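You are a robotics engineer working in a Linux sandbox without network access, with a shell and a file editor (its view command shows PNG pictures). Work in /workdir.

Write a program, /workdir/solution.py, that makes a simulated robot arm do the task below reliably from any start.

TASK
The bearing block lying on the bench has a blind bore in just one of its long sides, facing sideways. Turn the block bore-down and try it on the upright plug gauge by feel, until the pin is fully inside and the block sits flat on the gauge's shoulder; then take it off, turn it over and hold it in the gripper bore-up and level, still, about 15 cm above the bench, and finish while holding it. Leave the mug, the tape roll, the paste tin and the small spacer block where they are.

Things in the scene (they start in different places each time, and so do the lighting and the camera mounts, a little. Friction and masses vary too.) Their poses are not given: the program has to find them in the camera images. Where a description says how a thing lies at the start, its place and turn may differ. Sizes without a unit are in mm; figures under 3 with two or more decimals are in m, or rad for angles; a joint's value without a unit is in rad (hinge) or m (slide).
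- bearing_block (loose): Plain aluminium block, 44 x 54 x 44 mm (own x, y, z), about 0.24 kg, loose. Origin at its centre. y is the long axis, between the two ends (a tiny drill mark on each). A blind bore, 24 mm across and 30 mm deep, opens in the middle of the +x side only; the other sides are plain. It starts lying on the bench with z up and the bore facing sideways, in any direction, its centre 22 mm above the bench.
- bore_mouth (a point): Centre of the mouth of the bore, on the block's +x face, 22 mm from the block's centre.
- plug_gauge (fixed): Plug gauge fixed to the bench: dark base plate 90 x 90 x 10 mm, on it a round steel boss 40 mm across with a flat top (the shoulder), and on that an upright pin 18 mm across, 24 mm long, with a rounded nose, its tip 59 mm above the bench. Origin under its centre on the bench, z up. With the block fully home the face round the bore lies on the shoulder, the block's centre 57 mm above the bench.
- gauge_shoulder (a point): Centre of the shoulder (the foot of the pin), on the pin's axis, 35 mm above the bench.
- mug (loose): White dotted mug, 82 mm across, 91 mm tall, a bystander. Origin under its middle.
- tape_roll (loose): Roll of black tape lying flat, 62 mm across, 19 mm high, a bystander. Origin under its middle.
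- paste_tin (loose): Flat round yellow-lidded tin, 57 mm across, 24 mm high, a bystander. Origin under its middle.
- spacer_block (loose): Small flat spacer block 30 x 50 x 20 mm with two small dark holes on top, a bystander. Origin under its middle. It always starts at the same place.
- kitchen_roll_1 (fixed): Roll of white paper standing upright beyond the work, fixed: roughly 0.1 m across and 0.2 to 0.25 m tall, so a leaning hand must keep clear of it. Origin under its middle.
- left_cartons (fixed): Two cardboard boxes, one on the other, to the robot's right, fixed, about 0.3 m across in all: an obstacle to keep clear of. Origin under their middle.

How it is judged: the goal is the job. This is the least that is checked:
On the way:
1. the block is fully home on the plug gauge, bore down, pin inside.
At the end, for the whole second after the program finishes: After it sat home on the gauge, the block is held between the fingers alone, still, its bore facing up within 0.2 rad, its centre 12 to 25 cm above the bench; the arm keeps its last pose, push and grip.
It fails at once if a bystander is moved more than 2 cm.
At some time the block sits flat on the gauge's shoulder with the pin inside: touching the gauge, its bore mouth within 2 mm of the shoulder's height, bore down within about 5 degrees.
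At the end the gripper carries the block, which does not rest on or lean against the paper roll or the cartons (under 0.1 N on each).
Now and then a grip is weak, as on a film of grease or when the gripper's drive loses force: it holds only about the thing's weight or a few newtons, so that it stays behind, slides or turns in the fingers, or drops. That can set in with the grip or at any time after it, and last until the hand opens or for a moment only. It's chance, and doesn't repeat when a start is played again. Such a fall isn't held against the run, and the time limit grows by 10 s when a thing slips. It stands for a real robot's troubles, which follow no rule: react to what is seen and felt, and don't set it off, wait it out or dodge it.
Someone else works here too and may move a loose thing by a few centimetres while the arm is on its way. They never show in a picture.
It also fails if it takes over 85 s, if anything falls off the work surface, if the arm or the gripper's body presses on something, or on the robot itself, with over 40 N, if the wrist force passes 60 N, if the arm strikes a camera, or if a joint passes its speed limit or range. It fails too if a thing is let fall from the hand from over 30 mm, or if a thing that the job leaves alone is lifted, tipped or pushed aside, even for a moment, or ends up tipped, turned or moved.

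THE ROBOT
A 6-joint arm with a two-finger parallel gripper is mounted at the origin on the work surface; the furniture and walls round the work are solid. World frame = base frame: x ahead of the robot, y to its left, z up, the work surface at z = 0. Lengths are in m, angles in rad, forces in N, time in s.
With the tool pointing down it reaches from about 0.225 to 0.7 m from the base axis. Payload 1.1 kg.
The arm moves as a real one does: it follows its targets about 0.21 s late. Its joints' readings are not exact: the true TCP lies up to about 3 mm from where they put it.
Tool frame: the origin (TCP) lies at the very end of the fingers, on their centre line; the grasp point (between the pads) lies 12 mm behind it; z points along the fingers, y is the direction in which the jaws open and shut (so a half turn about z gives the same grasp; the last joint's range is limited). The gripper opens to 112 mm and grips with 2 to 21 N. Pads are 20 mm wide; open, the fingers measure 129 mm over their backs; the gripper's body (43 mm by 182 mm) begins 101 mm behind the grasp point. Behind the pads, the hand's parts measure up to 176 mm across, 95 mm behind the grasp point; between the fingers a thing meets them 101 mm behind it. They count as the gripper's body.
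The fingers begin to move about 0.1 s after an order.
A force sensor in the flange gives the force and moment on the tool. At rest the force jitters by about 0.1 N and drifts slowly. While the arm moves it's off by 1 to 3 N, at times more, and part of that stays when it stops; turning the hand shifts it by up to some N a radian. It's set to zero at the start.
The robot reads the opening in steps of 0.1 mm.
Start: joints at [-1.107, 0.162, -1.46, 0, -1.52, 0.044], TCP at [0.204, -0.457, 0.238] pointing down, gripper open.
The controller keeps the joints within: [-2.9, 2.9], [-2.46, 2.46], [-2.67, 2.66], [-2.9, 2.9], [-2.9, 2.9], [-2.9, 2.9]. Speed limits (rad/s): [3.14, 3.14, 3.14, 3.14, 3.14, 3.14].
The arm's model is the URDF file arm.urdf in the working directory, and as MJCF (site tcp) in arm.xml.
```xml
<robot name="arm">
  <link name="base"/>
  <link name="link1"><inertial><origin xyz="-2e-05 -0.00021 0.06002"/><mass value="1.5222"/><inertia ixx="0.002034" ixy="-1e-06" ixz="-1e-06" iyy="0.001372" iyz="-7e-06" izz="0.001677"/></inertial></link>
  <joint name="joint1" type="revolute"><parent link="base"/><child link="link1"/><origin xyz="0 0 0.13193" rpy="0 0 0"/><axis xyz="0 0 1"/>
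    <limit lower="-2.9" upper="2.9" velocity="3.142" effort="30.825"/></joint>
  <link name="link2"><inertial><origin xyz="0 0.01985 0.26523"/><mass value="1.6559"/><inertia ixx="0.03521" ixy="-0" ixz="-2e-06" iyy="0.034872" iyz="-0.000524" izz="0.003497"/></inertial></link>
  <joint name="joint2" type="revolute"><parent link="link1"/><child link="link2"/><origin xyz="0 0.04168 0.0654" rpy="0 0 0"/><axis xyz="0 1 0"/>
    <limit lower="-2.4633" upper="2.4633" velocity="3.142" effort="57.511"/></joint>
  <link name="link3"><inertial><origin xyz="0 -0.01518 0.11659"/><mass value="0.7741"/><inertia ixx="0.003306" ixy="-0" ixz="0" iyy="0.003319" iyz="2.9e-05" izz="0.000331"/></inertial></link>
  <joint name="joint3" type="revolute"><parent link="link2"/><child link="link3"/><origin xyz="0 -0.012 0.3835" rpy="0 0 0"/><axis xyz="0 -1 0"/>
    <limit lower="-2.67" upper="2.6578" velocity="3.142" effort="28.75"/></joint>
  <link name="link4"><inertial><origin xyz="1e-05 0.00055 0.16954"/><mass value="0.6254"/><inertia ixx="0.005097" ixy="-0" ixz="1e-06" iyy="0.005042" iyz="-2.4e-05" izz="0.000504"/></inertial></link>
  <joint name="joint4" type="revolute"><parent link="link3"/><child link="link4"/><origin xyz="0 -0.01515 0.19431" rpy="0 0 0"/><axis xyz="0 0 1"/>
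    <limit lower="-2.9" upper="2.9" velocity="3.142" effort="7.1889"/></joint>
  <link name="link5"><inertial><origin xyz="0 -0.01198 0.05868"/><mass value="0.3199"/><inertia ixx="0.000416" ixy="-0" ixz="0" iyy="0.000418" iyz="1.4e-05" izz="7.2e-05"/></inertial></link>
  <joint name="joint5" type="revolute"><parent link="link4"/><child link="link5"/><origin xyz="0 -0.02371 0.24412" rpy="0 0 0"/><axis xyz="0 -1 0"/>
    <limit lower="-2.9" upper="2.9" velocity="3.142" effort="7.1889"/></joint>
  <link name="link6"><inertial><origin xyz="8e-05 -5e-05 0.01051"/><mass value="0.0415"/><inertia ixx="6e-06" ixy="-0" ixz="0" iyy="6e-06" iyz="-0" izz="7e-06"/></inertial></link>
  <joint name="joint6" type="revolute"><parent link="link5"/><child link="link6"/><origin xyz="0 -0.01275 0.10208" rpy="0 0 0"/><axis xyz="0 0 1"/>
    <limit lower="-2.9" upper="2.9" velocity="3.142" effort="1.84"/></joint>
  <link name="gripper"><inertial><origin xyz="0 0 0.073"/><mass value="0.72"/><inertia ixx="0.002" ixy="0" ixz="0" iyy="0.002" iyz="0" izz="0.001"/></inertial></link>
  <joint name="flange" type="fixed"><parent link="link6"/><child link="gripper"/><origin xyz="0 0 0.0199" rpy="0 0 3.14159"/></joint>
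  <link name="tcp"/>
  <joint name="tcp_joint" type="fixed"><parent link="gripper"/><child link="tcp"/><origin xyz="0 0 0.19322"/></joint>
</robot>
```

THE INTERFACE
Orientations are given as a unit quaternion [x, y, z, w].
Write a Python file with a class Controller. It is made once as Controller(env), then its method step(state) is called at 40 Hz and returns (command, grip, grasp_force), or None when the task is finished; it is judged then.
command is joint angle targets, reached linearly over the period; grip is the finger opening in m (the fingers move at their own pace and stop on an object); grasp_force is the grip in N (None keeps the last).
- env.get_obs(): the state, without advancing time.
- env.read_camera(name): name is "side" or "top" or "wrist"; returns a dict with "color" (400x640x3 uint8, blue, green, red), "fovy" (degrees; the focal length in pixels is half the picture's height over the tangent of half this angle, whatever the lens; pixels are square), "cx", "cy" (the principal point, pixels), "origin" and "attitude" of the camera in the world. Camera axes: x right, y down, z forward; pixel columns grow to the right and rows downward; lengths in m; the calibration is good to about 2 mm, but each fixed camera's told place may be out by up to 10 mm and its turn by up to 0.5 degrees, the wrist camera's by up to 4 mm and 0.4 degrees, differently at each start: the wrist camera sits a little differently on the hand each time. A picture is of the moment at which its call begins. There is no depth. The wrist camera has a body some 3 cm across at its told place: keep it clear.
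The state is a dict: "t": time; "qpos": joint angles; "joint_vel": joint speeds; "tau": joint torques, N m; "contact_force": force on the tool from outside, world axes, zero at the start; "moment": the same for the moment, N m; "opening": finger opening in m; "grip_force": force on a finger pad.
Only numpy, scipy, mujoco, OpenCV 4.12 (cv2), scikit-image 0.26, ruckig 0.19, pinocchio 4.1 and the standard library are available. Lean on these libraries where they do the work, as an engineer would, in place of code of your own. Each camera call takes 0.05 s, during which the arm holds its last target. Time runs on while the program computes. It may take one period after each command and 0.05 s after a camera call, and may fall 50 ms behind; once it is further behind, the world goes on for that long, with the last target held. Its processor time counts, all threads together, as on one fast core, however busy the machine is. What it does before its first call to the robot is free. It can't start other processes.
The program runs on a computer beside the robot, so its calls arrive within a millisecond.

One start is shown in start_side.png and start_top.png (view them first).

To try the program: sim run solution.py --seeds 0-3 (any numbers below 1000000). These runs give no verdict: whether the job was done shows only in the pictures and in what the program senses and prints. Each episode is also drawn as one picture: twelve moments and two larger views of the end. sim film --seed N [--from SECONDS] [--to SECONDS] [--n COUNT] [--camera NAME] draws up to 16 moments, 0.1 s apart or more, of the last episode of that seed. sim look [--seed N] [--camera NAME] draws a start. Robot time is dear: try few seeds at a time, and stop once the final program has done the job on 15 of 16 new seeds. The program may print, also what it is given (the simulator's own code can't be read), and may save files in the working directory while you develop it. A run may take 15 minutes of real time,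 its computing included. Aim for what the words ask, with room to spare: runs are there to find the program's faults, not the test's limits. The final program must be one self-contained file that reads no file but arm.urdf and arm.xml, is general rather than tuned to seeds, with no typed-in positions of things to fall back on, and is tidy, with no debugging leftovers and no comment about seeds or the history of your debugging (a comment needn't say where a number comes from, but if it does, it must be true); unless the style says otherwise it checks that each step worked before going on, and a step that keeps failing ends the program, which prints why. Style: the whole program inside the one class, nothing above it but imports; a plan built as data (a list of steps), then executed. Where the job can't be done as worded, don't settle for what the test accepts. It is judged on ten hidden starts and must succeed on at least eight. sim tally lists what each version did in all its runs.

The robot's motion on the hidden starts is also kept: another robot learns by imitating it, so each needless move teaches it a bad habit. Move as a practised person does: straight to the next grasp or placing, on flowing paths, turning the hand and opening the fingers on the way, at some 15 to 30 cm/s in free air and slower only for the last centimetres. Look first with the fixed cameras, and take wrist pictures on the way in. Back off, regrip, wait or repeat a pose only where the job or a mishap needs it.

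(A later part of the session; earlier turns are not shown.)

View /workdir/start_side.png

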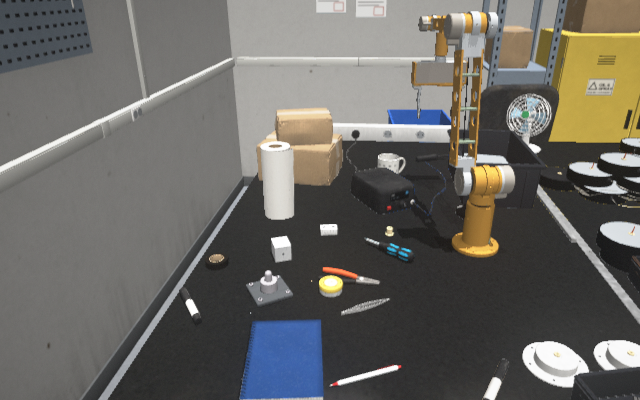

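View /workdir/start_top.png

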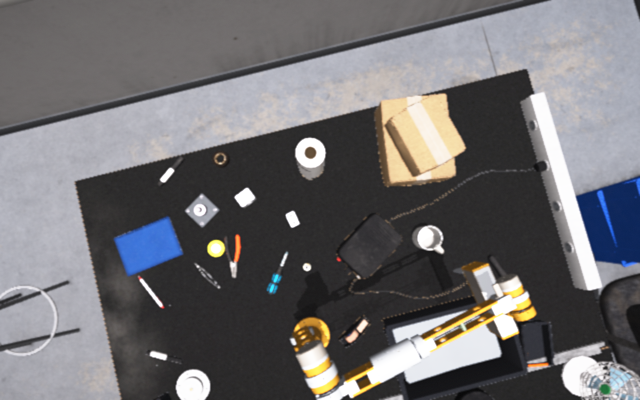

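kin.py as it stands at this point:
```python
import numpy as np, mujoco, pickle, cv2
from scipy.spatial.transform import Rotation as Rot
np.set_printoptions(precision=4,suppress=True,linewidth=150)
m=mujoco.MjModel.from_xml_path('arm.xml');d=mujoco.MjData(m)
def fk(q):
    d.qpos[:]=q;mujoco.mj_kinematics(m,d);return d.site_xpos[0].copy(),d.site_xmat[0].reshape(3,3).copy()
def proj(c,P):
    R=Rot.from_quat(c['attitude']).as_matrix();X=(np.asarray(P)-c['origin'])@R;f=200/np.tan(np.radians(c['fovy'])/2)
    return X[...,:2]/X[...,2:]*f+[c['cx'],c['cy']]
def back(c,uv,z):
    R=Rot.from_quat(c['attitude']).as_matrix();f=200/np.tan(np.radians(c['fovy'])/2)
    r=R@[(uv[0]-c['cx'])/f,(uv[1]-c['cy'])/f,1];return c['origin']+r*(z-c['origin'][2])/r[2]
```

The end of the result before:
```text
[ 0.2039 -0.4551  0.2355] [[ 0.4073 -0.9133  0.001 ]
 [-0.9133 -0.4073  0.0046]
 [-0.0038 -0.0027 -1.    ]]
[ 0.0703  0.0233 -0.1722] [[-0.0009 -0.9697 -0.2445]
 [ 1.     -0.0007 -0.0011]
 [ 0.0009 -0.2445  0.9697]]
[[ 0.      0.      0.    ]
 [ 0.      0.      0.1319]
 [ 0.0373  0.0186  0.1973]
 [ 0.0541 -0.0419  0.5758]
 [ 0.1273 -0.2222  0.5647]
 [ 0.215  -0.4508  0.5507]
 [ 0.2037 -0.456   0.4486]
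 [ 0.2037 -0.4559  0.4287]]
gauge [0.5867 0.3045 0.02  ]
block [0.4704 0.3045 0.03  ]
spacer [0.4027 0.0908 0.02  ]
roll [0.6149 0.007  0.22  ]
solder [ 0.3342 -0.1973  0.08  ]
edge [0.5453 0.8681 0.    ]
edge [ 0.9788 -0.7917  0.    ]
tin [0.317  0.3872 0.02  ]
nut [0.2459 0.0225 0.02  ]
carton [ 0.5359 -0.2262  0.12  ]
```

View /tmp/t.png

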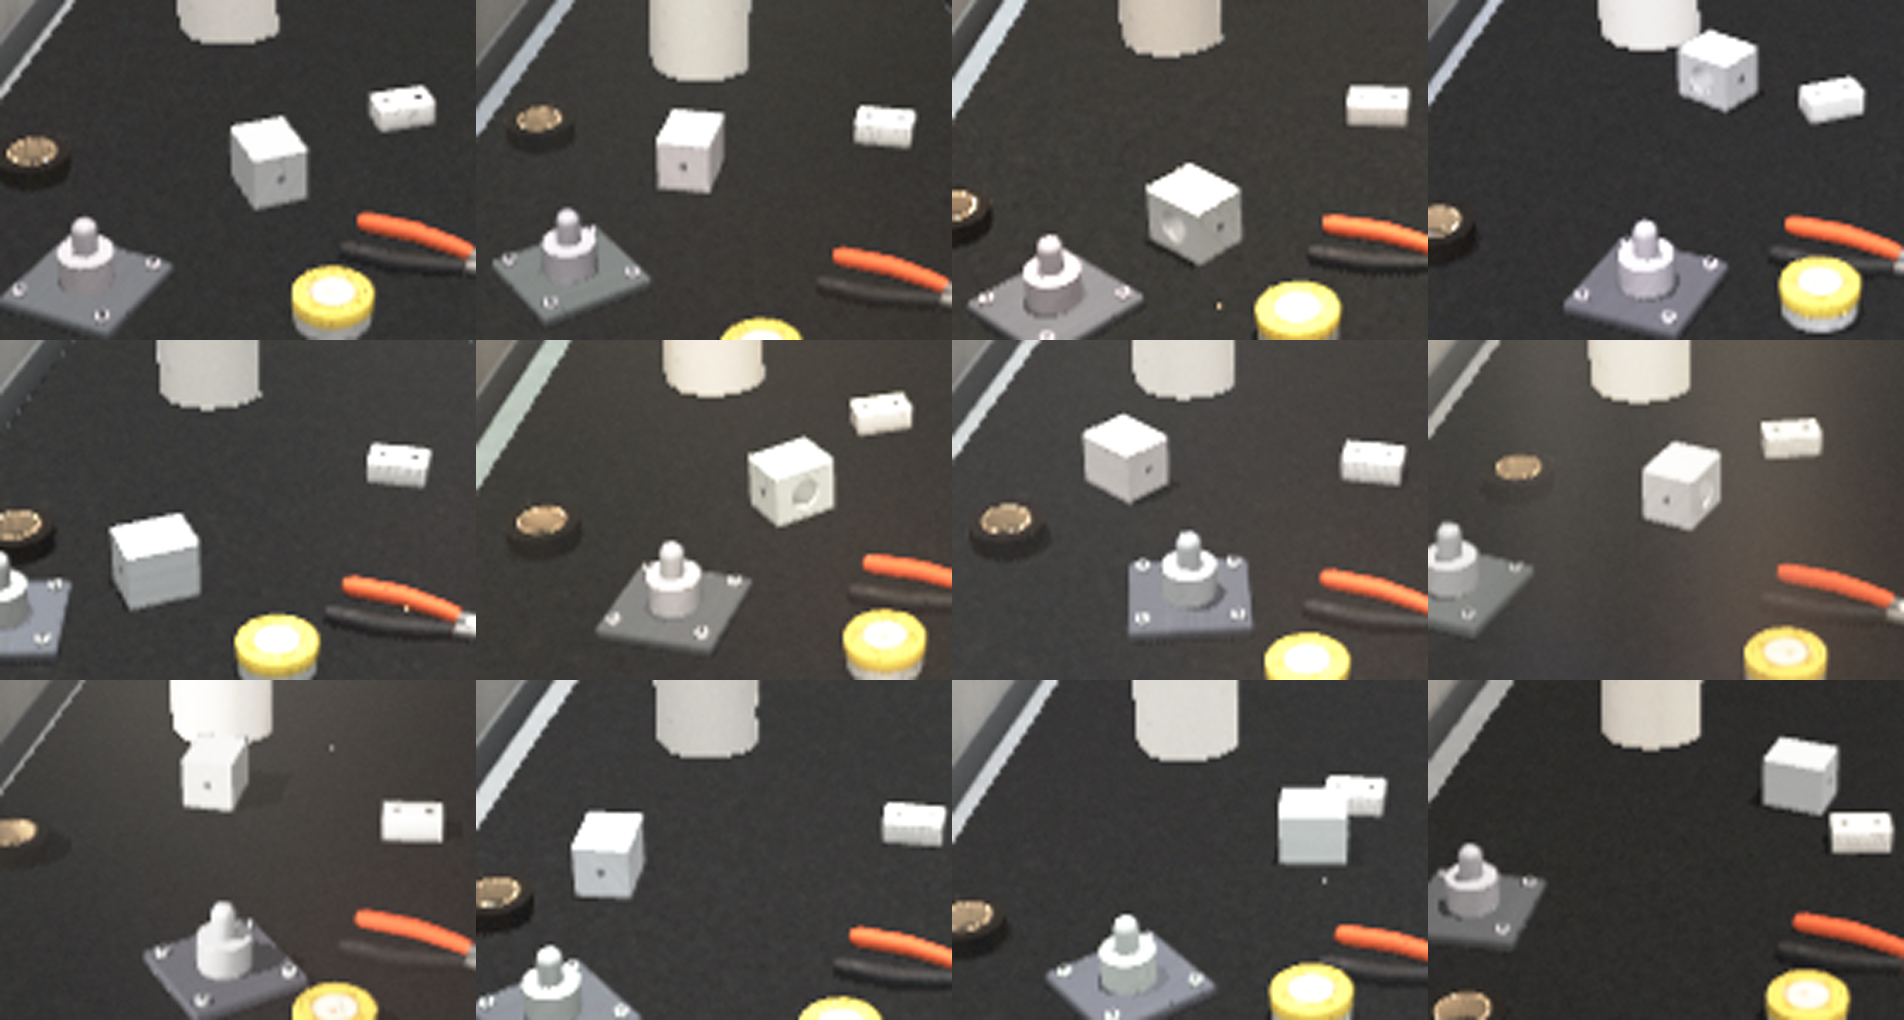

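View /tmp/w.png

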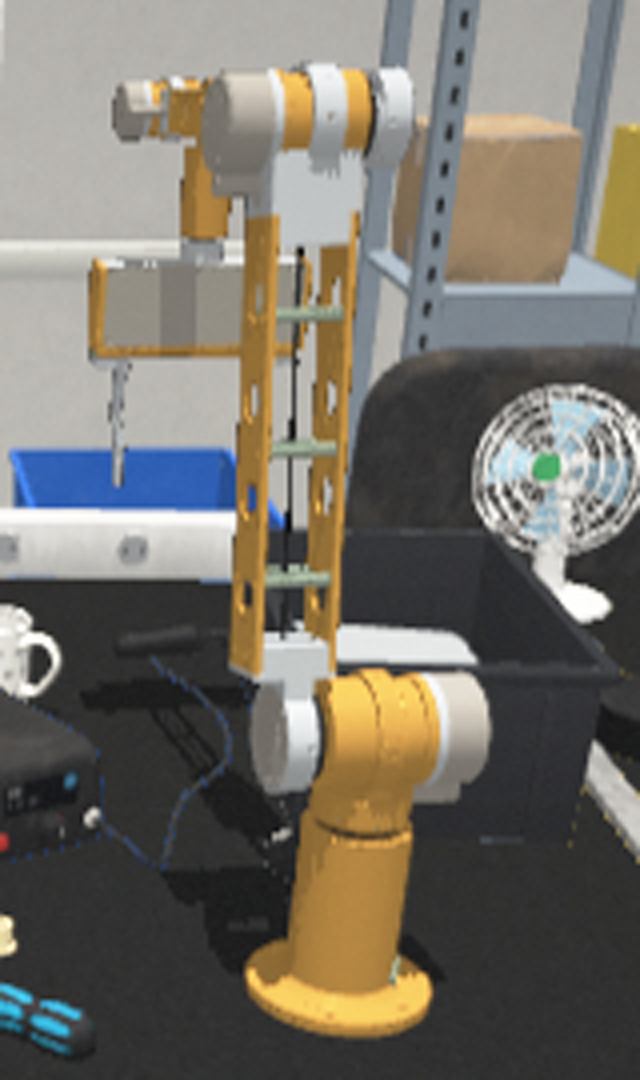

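```bash
cd /workdir; cat >> kin.py <<'E'
J=np.zeros((6,6))
def ik(p,R,q0):
    q=np.array(q0,float)
    for i in range(60):
        pp,RR=fk(q);mujoco.mj_comPos(m,d);mujoco.mj_jacSite(m,d,J[:3],J[3:],0)
        e=np.r_[p+0.012*R[:,2]-pp,Rot.from_matrix(R@RR.T).as_rotvec()]
        if np.abs(e).max()<1e-5: return q
        dq=np.linalg.solve(J.T@J+1e-5*np.eye(6),J.T@e);q+=dq*min(1,.5/np.abs(dq).max())
    return q*np.nan
def hand(yaw,tilt,roll=0):
    return Rot.from_euler('ZYZ',[yaw,np.pi-tilt,np.pi+roll]).as_matrix()
E
python -c "
from kin import *
print(hand(0,0),hand(0,1.4))
for g in [(.45,.27),(.47,.38),(.6,.3),(.6,.42)]:
  az=np.arctan2(g[1],g[0])
  for dy in (-.8,-.5,-.25,0,.25,.5,.8):
    a=.17
    q=ik(np.r_[g,.057],hand(az+dy,np.pi/2-a),[az,.6,-2.2,0,1.2,0])
    q2=ik(np.r_[g,.155],hand(az+dy,np.pi/2+a,np.pi),np.r_[q[:5],3.14])
    print(g,dy,q,q2)
"
cat > explore.py <<'E'
import numpy as np, pickle, os, cv2, mujoco
from scipy.spatial.transform import Rotation as Rot
exec(open('kin.py').read())
class Controller:
    def __init__(s, env):
        s.env=env; s.pics=[]; s.log=[]; s.g=s.run(); s.st=env.get_obs()
    def shot(s,*names):
        for n in names:
            o=s.env.get_obs();c=s.env.read_camera(n);c['name']=n;c['obs']=o;s.pics.append(c)
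    def step(s,st):
        s.st=st;r=next(s.g,None)
        if r is None:
            k=len([f for f in os.listdir('data') if f.startswith('ex')]);pickle.dump((s.pics,s.log),open(f'data/ex{k}.pkl','wb'))
        else: s.log.append((st,r[0]))
        return r
    def go(s,q,T,every=0,wall=False,op=.112):
        q0=s.q;t0=s.st['t'];i=0
        while True:
            i+=1
            if every and i%every==0: s.shot('wrist')
            u=min(1,((s.env.get_obs()['t']-t0+.025) if wall else i*.025)/T);s.q=q0+(q-q0)*(10*u**3-15*u**4+6*u**5)
            yield s.q,op,10
            if u>=1:break
    def run(s):
        s.shot('top','side','wrist');s.q=s.st['qpos'].copy();top=s.pics[0]
        im=top['color'];mk=(im.min(2)>200).astype('uint8');n,l,stt,c=cv2.connectedComponentsWithStats(mk)
        W=[(back(top,c[i],.04),stt[i,4]) for i in range(1,n)];W=[w for w in W if .36<w[0][0]<.66 and .08<w[0][1]<.45 and 40<w[1]<330]
        print(W);b=max(W,key=lambda w:w[1])[0];g=max([w for w in W if w[0][0]>.42],key=lambda w:w[0][1] if w[1]<150 else 0)[0]
        az=np.arctan2(b[1],b[0])
        q=ik(np.r_[b[:2]-[.07,.05],.22],hand(az,.2),[az,.2,-1.5,0,-1.3,0])
        yield from s.go(q,3.5,14,wall=True)
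        q=ik(np.r_[b[:2],.10],hand(az,0,1.),q)
        yield from s.go(q,1.6,14,op=.08)
        yield from s.go(q,.6,op=.08);s.shot('wrist')
        az=np.arctan2(g[1],g[0])
        q=ik(np.r_[g[:2]*.93,.19],hand(az,.6),[az,.4,-2.,0,.2,0])
        yield from s.go(q,1.5,20,op=.054)
        q=ik(np.r_[g[:2],.11],hand(az,1.4),[az,.6,-2.2,0,1.2,0])
        yield from s.go(q,1.8,14,op=.054)
        yield from s.go(q,.8,op=.054);s.shot('wrist','side','top')
E
sim run explore.py --seeds 4; sim run explore.py --seeds 11
```

```text
[[ 1.  0.  0.]
 [ 0. -1.  0.]
 [ 0.  0. -1.]] [[ 0.17    0.      0.9854]
 [ 0.     -1.     -0.    ]
 [ 0.9854  0.     -0.17  ]]
(0.45, 0.27) -0.8 [ 1.1075  0.5942 -2.0743  1.4671  1.3269 -0.4778] [ 1.1208  0.6079 -2.073   1.3254  1.6394  2.6886]
(0.45, 0.27) -0.5 [ 1.0484  0.5049 -2.302   1.0841  1.2318 -0.299 ] [ 1.0578  0.522  -2.3021  0.9945  1.5698  2.8728]
(0.45, 0.27) -0.25 [ 0.9039  0.4613 -2.4573  0.6486  1.2205 -0.1359] [ 0.9075  0.4814 -2.456   0.6069  1.5735  3.024 ]
(0.45, 0.27) 0 [ 0.6368  0.449  -2.5506  0.0998  1.2595 -0.0143] [ 0.6369  0.4705 -2.5465  0.0952  1.6167  3.1296]
(0.45, 0.27) 0.25 [ 0.307   0.4621 -2.5474 -0.4979  1.2843  0.0639] [ 0.3085  0.4821 -2.5416 -0.4755  1.6361  3.1963]
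(0.45, 0.27) 0.5 [ 0.056   0.5052 -2.4461 -1.0206  1.2981  0.1644] [ 0.0622  0.5221 -2.4398 -0.9605  1.6389  3.2908]
(0.45, 0.27) 0.8 [-0.0845  0.5942 -2.2395 -1.4836  1.3647  0.3113] [-0.0739  0.6077 -2.2349 -1.3715  1.6875  3.4389]
(0.47, 0.38) -0.8 [ 1.1561  0.6807 -1.8837  1.4157  1.2683 -0.5787] [ 1.1696  0.6926 -1.884   1.2435  1.5673  2.6012]
(0.47, 0.38) -0.5 [ 1.0885  0.5822 -2.1159  1.0225  1.1452 -0.3807] [ 1.098   0.5963 -2.1183  0.9051  1.4767  2.8048]
(0.47, 0.38) -0.25 [ 0.9593  0.5315 -2.2663  0.5897  1.1086 -0.1913] [ 0.963   0.5473 -2.2673  0.5283  1.4582  2.9766]
(0.47, 0.38) 0 [ 0.7514  0.5148 -2.3526  0.078   1.1274 -0.0214] [ 0.7514  0.5312 -2.3497  0.0708  1.4807  3.1231]
(0.47, 0.38) 0.25 [ 0.5055  0.532  -2.3493 -0.4574  1.1652  0.1156] [ 0.5075  0.5477 -2.3429 -0.4168  1.5114  3.2438]
(0.47, 0.38) 0.5 [ 0.3019  0.5825 -2.2539 -0.9438  1.2127  0.2495] [ 0.3087  0.5965 -2.2462 -0.8546  1.5456  3.3689]
(0.47, 0.38) 0.8 [ 0.1651  0.6807 -2.0475 -1.4039  1.3127  0.4136] [ 0.1765  0.6925 -2.0416 -1.2592  1.623   3.5343]
(0.6, 0.3) -0.8 [ 0.8814  0.7646 -1.7064  1.3976  1.2193 -0.6702] [ 0.8951  0.7753 -1.7077  1.1984  1.5038  2.5249]
(0.6, 0.3) -0.5 [ 0.8127  0.6588 -1.9451  1.0023  1.0715 -0.4533] [ 0.8223  0.6711 -1.9492  0.8596  1.3959  2.7488]
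(0.6, 0.3) -0.25 [ 0.6969  0.6045 -2.0944  0.5689  1.016  -0.2364] [ 0.7006  0.6179 -2.097   0.4908  1.3628  2.9423]
(0.6, 0.3) 0 [ 0.5224  0.5862 -2.1782  0.0678  1.0243 -0.0253] [ 0.5225  0.5998 -2.1758  0.0591  1.3755  3.1202]
(0.6, 0.3) 0.25 [ 0.3194  0.6049 -2.175  -0.4463  1.0698  0.1556] [ 0.3215  0.6181 -2.1679 -0.3914  1.4117  3.2767]
(0.6, 0.3) 0.5 [ 0.1441  0.6591 -2.0808 -0.916   1.1387  0.3201] [ 0.1513  0.6713 -2.0718 -0.8032  1.4635  3.4288]
(0.6, 0.3) 0.8 [ 0.0155  0.7646 -1.8693 -1.3693  1.2663  0.5043] [ 0.0273  0.7753 -1.8623 -1.1971  1.5627  3.6153]
(0.6, 0.42) -0.8 [ 0.9843  0.8527 -1.5246  1.3985  1.1745 -0.7639] [ 0.9982  0.8626 -1.5267  1.1724  1.4421  2.4484]
(0.6, 0.42) -0.5 [ 0.9167  0.7388 -1.7734  1.0046  1.0022 -0.5283] [ 0.9267  0.7499 -1.779   0.8352  1.3183  2.6942]
(0.6, 0.42) -0.25 [ 0.8123  0.6814 -1.9241  0.5667  0.9292 -0.282 ] [ 0.8162  0.6931 -1.9282  0.4706  1.2732  2.9108]
(0.6, 0.42) 0 [ 0.6612  0.6619 -2.0077  0.062   0.9296 -0.0286] [ 0.6612  0.6738 -2.0058  0.052   1.2794  3.1181]
(0.6, 0.42) 0.25 [ 0.4861  0.6817 -2.0047 -0.4485  0.9821  0.1947] [ 0.4884  0.6933 -1.9967 -0.3792  1.3197  3.3062]
(0.6, 0.42) 0.5 [ 0.3308  0.7391 -1.9089 -0.9117  1.0691  0.3898] [ 0.3384  0.7502 -1.8986 -0.7752  1.3848  3.4842]
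(0.6, 0.42) 0.8 [ 0.2105  0.8528 -1.6873 -1.358   1.2223  0.5958] [ 0.2226  0.8627 -1.6792 -1.159   1.5027  3.6941]
seed 4: ran (11.9 s)
  peaks (forces smoothed over 0.04 s; joint_speed as a share of its limit): {'wrist_N': 1.22, 'joint_speed': 0.48}
  printed:
    [(array([0.5171, 0.377 , 0.04  ]), np.int32(116)), (array([0.5075, 0.2027, 0.04  ]), np.int32(225))]
seed 4 drawn, picture: /workdir/pics/film_3_4.png
1 run
seed 11: ran (11.9 s)
  peaks (forces smoothed over 0.04 s; joint_speed as a share of its limit): {'wrist_N': 1.01, 'joint_speed': 0.52}
  printed:
    [(array([0.5342, 0.1309, 0.04  ]), np.int32(215)), (array([0.4002, 0.3708, 0.04  ]), np.int32(95))]
seed 11 drawn, picture: /workdir/pics/film_4_11.png
1 run
```

```bash
cd /workdir; python -c "
from kin import *
import matplotlib
" 2>&1 | tail -1; python -c "
from kin import *
for k in (0,1):
  P,L=pickle.load(open(f'data/ex{k}.pkl','rb'))
  t=[p['color'].copy() for p in P[5:]];print(len(t))
  for i,x in enumerate(t): cv2.putText(x,str(i+5),(5,25),0,.8,(0,0,255),2)
  t=t[1:8]+t[9::2]+t[-2:-1]
  t=(t+[t[0]*0]*15)[:15]
  cv2.imwrite(f'/tmp/e{k}.png',np.vstack([np.hstack(t[i:i+3]) for i in range(0,15,3)]))
P,L=pickle.load(open(f'data/ex0.pkl','rb'))
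for st,c in L[55:90]: print(round(st['t'],3),c[0].round(4),st['qpos'][0].round(4),st['joint_vel'][0].round(3),st['contact_force'])
for st,c in L[-3:]: print(c-st['qpos'],fk(c)[0]-fk(st['qpos'])[0],st['contact_force'],st['opening'])
"
```

View /tmp/e0.png

View /tmp/e1.png

```text
ModuleNotFoundError: No module named 'matplotlib'
22
22
1.675 -0.3618 -0.572 0.765 [ 1.6895 -0.9574  0.5943]
1.75 -0.3419 -0.5142 0.775 [ 3.2186 -2.9357 -0.1777]
1.775 -0.3219 -0.4949 0.751 [ 3.0327 -1.8988 -0.0621]
1.8 -0.302 -0.4766 0.719 [ 3.0528 -2.4986  0.0074]
1.825 -0.2821 -0.4588 0.719 [ 3.4751 -1.6681 -0.5615]
1.85 -0.2623 -0.4409 0.722 [ 3.5715 -0.8262 -0.0094]
1.875 -0.2426 -0.4228 0.753 [ 3.4097 -1.6975 -0.7942]
1.9 -0.223 -0.4029 0.823 [ 2.7601 -2.3304  0.6704]
1.925 -0.2035 -0.3819 0.853 [ 4.2482 -2.476   0.7913]
1.95 -0.1841 -0.3606 0.856 [ 2.6276 -1.7049  1.2541]
1.975 -0.1648 -0.3392 0.858 [ 3.9339 -1.7334  0.5014]
2.0 -0.1458 -0.3177 0.86 [ 3.3991 -2.2642  1.0555]
2.025 -0.1268 -0.2962 0.864 [ 2.8051 -1.7274  0.4868]
2.05 -0.1081 -0.2751 0.818 [3.8705 0.226  0.6898]
2.075 -0.0533 -0.2553 0.774 [ 4.6931 -1.4227  1.2148]
2.15 -0.0355 -0.1978 0.717 [3.5376 1.5148 0.2026]
2.175 -0.0179 -0.1809 0.65 [ 3.7483 -1.6083  1.0274]
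2.2 -0.0006 -0.1649 0.642 [ 4.1423 -1.282   0.3801]
2.225 0.0164 -0.1489 0.642 [ 3.7956 -1.9601  0.4126]
2.25 0.033 -0.1317 0.743 [ 3.23   -4.216   0.0443]
2.275 0.0494 -0.1125 0.792 [ 3.394  -0.8942 -0.5271]
2.3 0.0655 -0.0925 0.795 [ 4.3058 -1.7235 -0.4839]
2.325 0.0812 -0.0724 0.798 [ 3.8812 -1.6804  0.5032]
2.35 0.0966 -0.0523 0.803 [ 5.5896 -2.2508 -0.567 ]
2.375 0.1116 -0.0324 0.754 [ 5.5331 -1.0134 -0.3914]
2.4 0.1263 -0.0144 0.683 [ 5.0612 -1.4948 -1.0038]
2.425 0.1405 0.0024 0.673 [ 4.7283 -2.3019  0.2626]
2.45 0.1544 0.0193 0.675 [ 4.9773 -2.3454  0.892 ]
2.475 0.1937 0.0363 0.678 [ 4.9649 -2.1011  0.5386]
2.55 0.206 0.084 0.557 [ 4.4671 -1.7271 -0.0421]
2.575 0.2179 0.0974 0.526 [ 5.0663 -1.7265  0.13  ]
2.6 0.2293 0.1105 0.529 [ 4.4498 -1.9641  0.1154]
2.625 0.2404 0.1237 0.529 [ 4.7779 -1.9186  0.5061]
2.65 0.251 0.1369 0.533 [ 4.9986 -1.9725  1.1826]
2.675 0.2611 0.1503 0.537 [ 5.6557 -1.685   0.7087]
[-0.0001  0.     -0.      0.      0.0001  0.0001] [ 0.     -0.0001 -0.    ] [ 5.0715 -1.9078 -1.1306] 0.053988
[-0.0001  0.     -0.      0.      0.      0.    ] [ 0. -0. -0.] [ 5.0923 -1.5655 -1.1258] 0.053988
[-0.0001  0.     -0.      0.      0.      0.0001] [ 0. -0. -0.] [ 5.1606 -1.8452 -1.4237] 0.053988
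```

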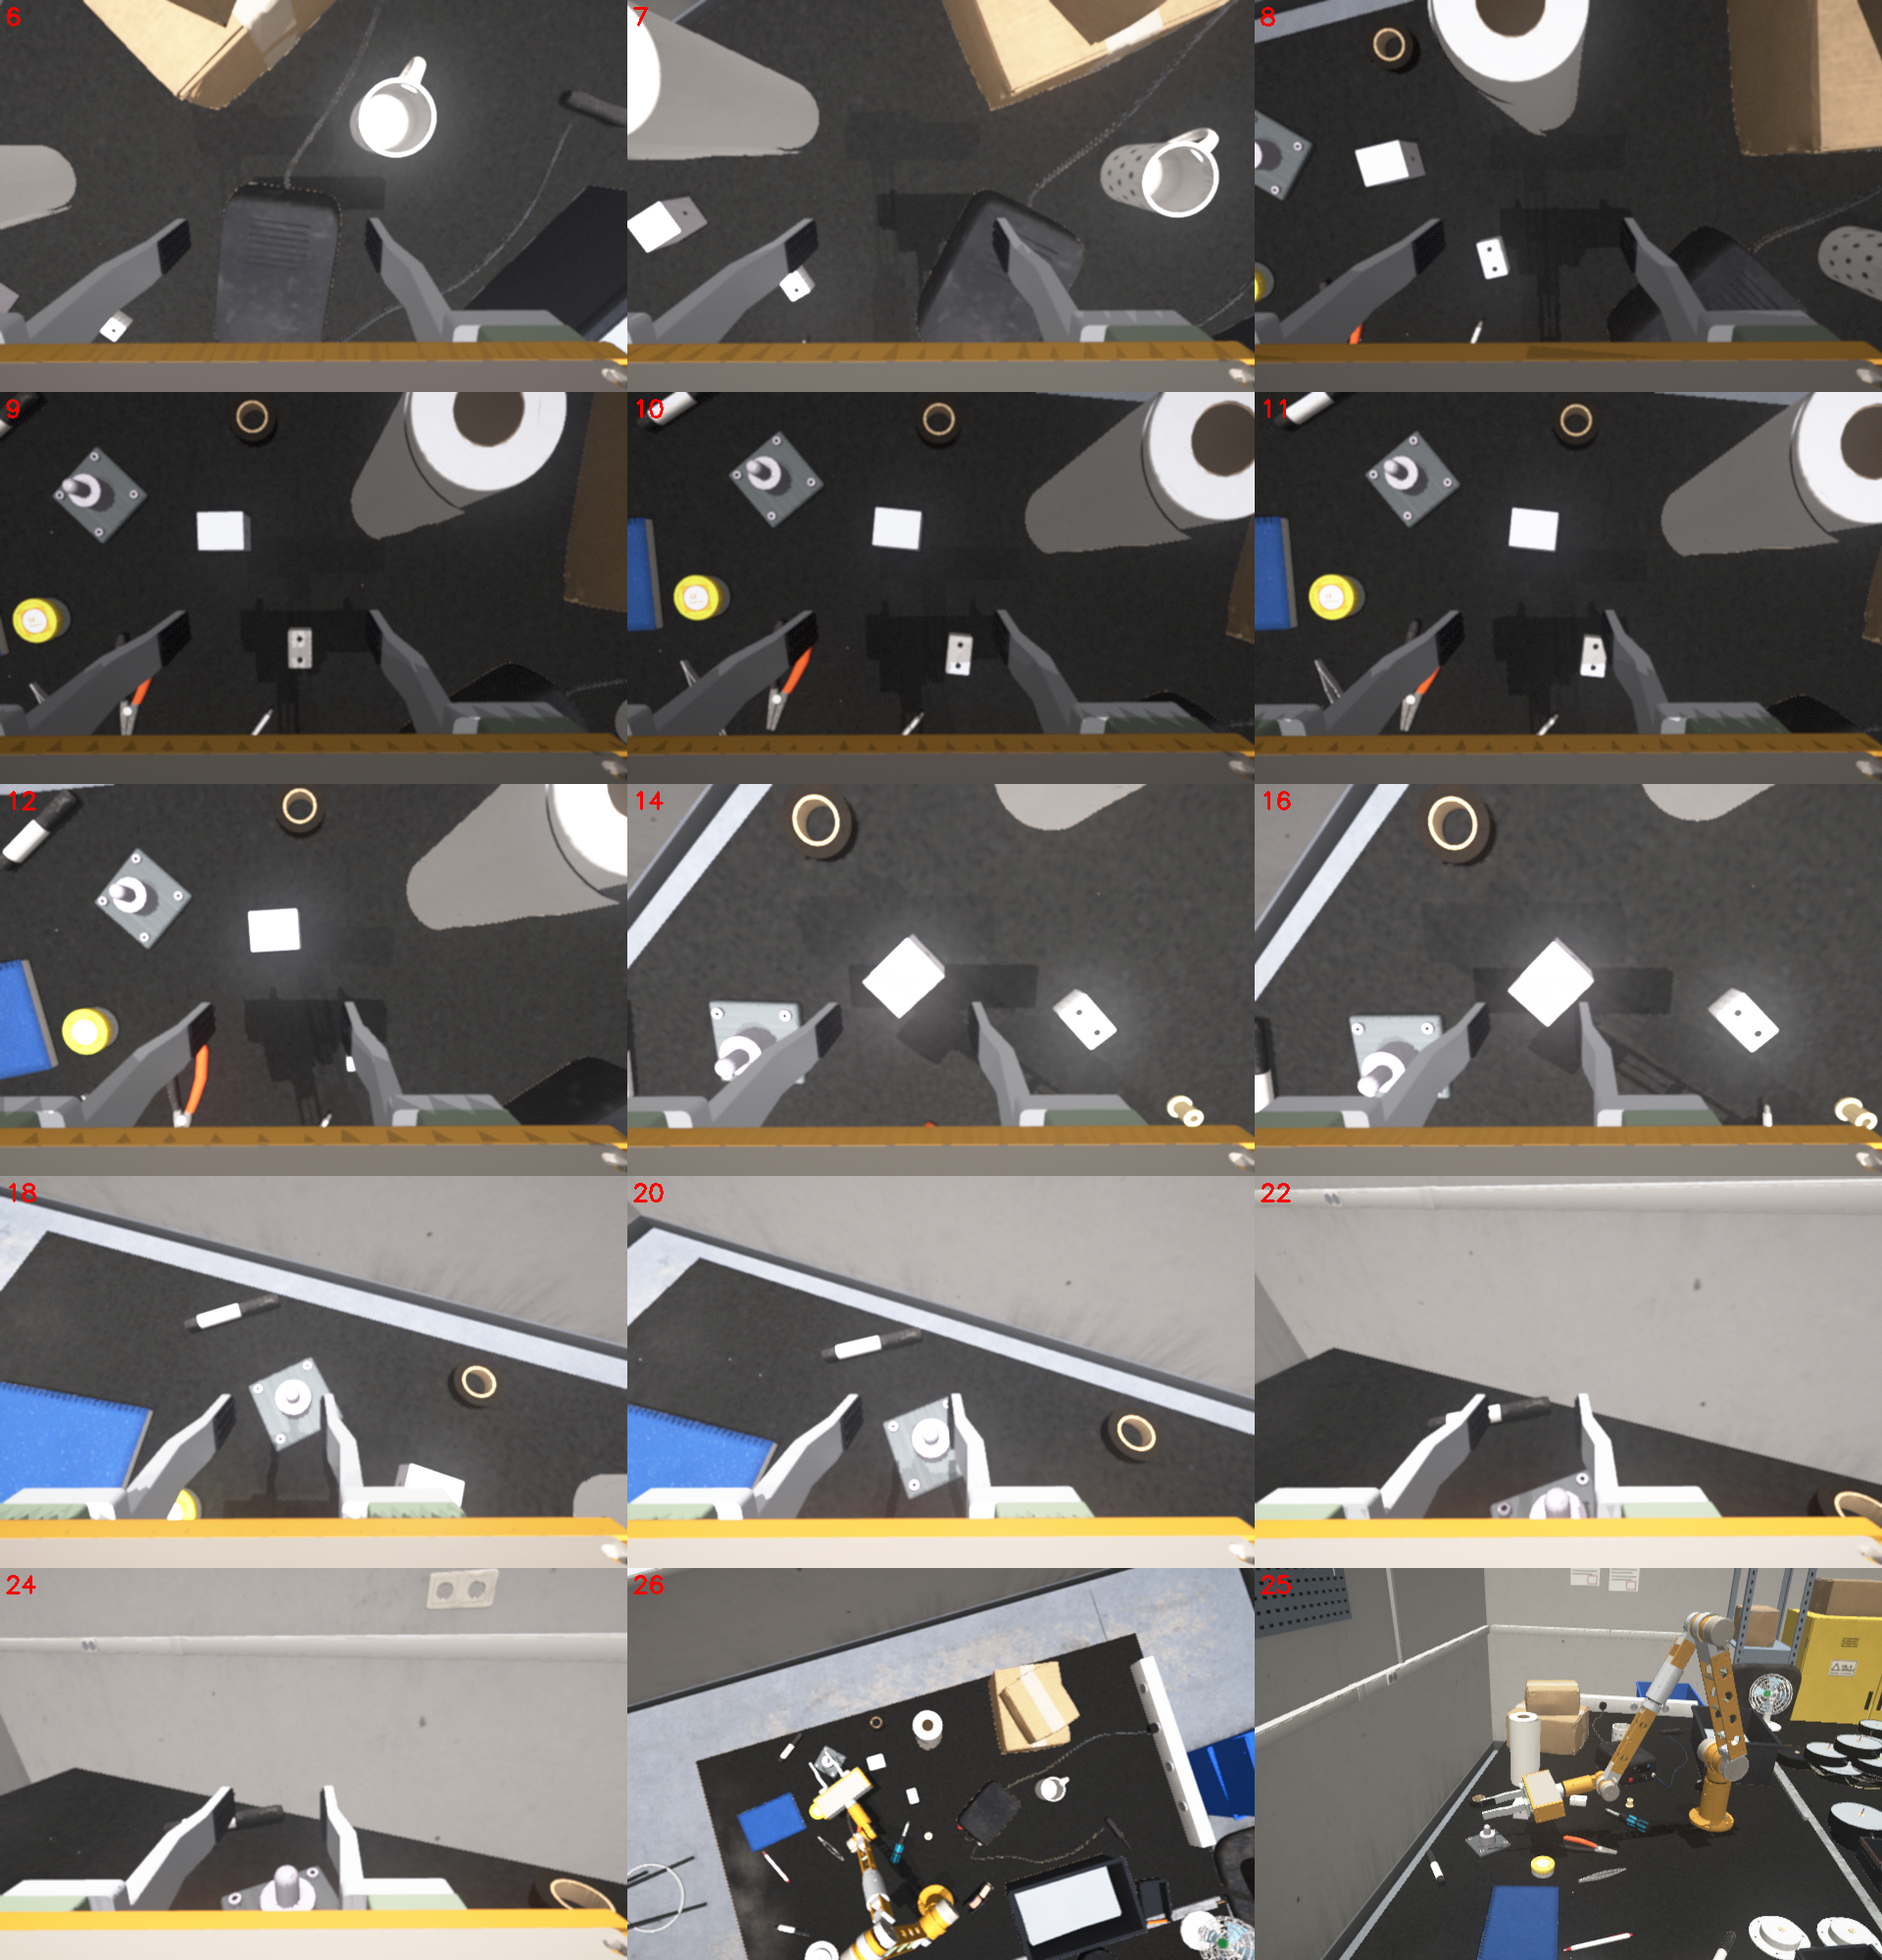

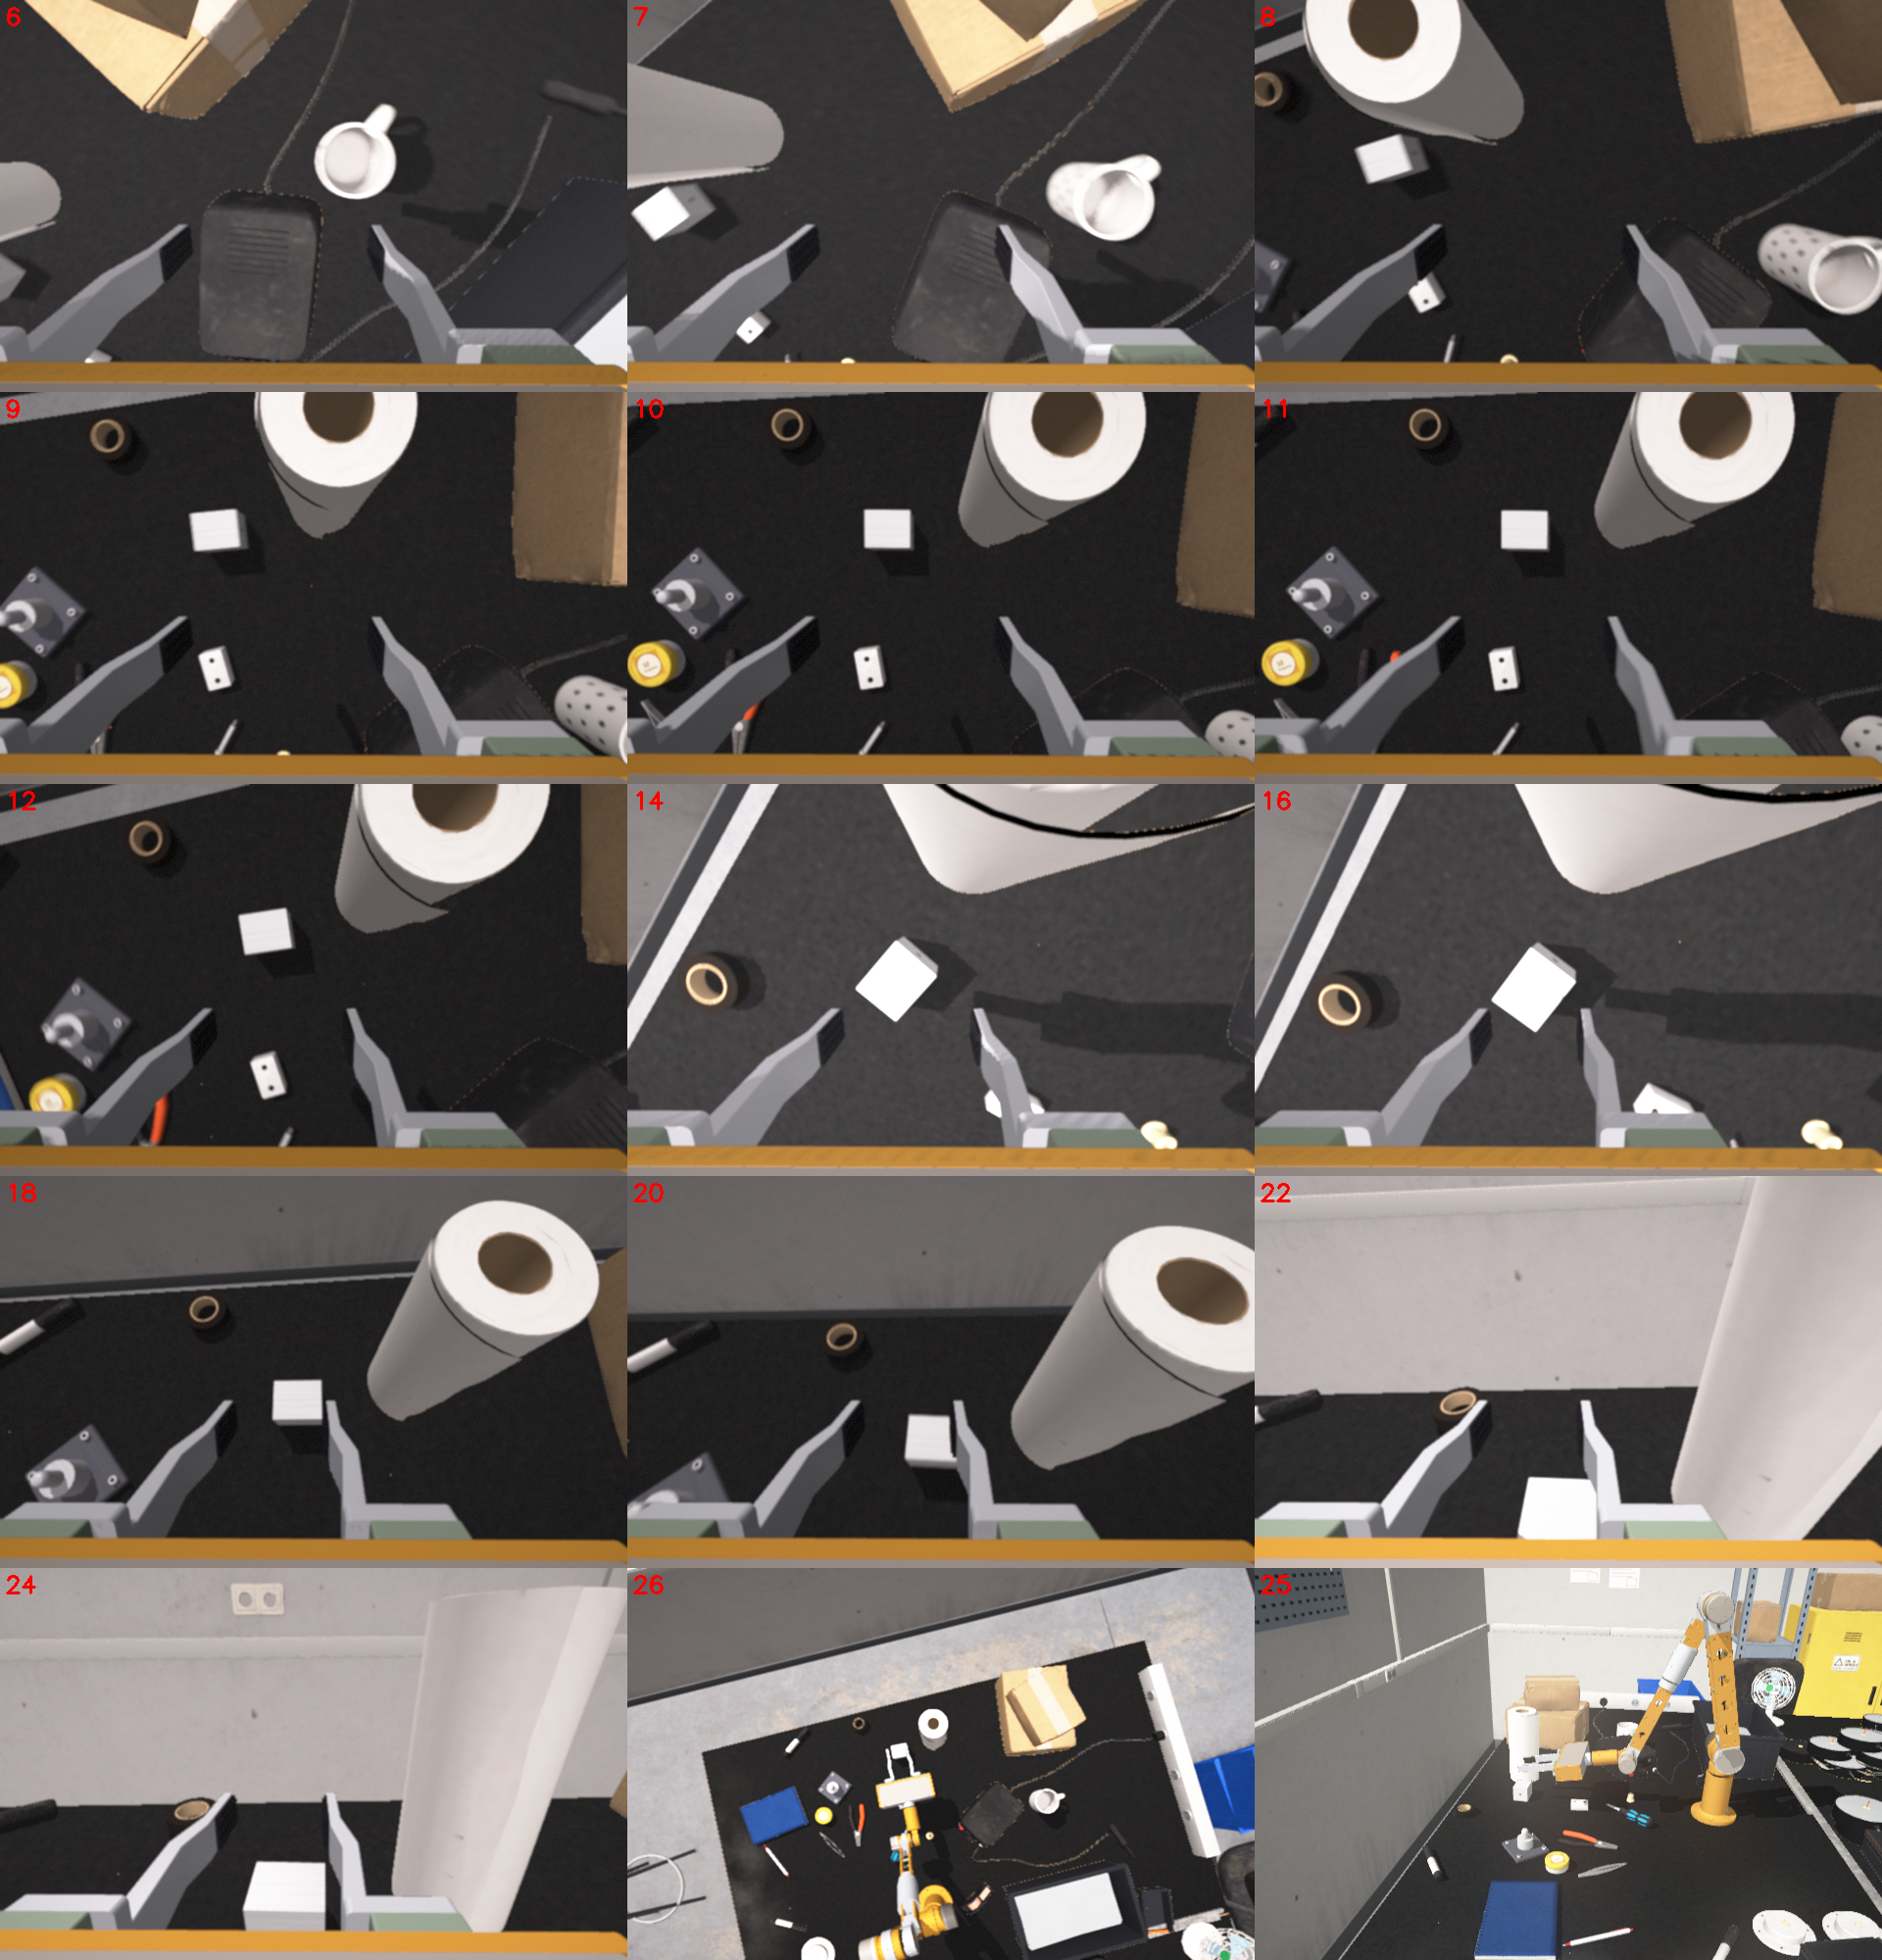

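```bash
cd /workdir; python -c "
from kin import *
ims=[pickle.load(open(f'data/start{k}.pkl','rb')) for k in (0,1)];ims=[dict(i['wrist'],obs=i['obs']) for i in ims]
for k in (0,1):
  P,L=pickle.load(open(f'data/ex{k}.pkl','rb'));ims+=[P[11],P[18]]
rows=[]
for c in ims:
  p,R=fk(c['obs']['qpos']);o=c['obs']['opening']/2;row=[]
  for s in (-1,1):
    pts=proj(c,p+np.array([[.01,s*o,0],[-.01,s*o,0],[-.01,s*o,-.024],[.01,s*o,-.024]])@R.T)
    x0,y0=(pts[0]-[40,20]).astype(int);z=cv2.resize(cv2.convertScaleAbs(c['color'][y0:y0+75,x0:x0+75],alpha=1.5),None,fx=6,fy=6,interpolation=cv2.INTER_NEAREST)
    cv2.polylines(z,[((pts-[x0,y0]+.5)*6).astype(np.int32)],True,(0,0,255));row.append(z)
  rows.append(np.hstack(row))
cv2.imwrite('/tmp/t.png',np.vstack([np.hstack(rows[i:i+2]) for i in (0,2,4)]))
"
```

View /tmp/t.png

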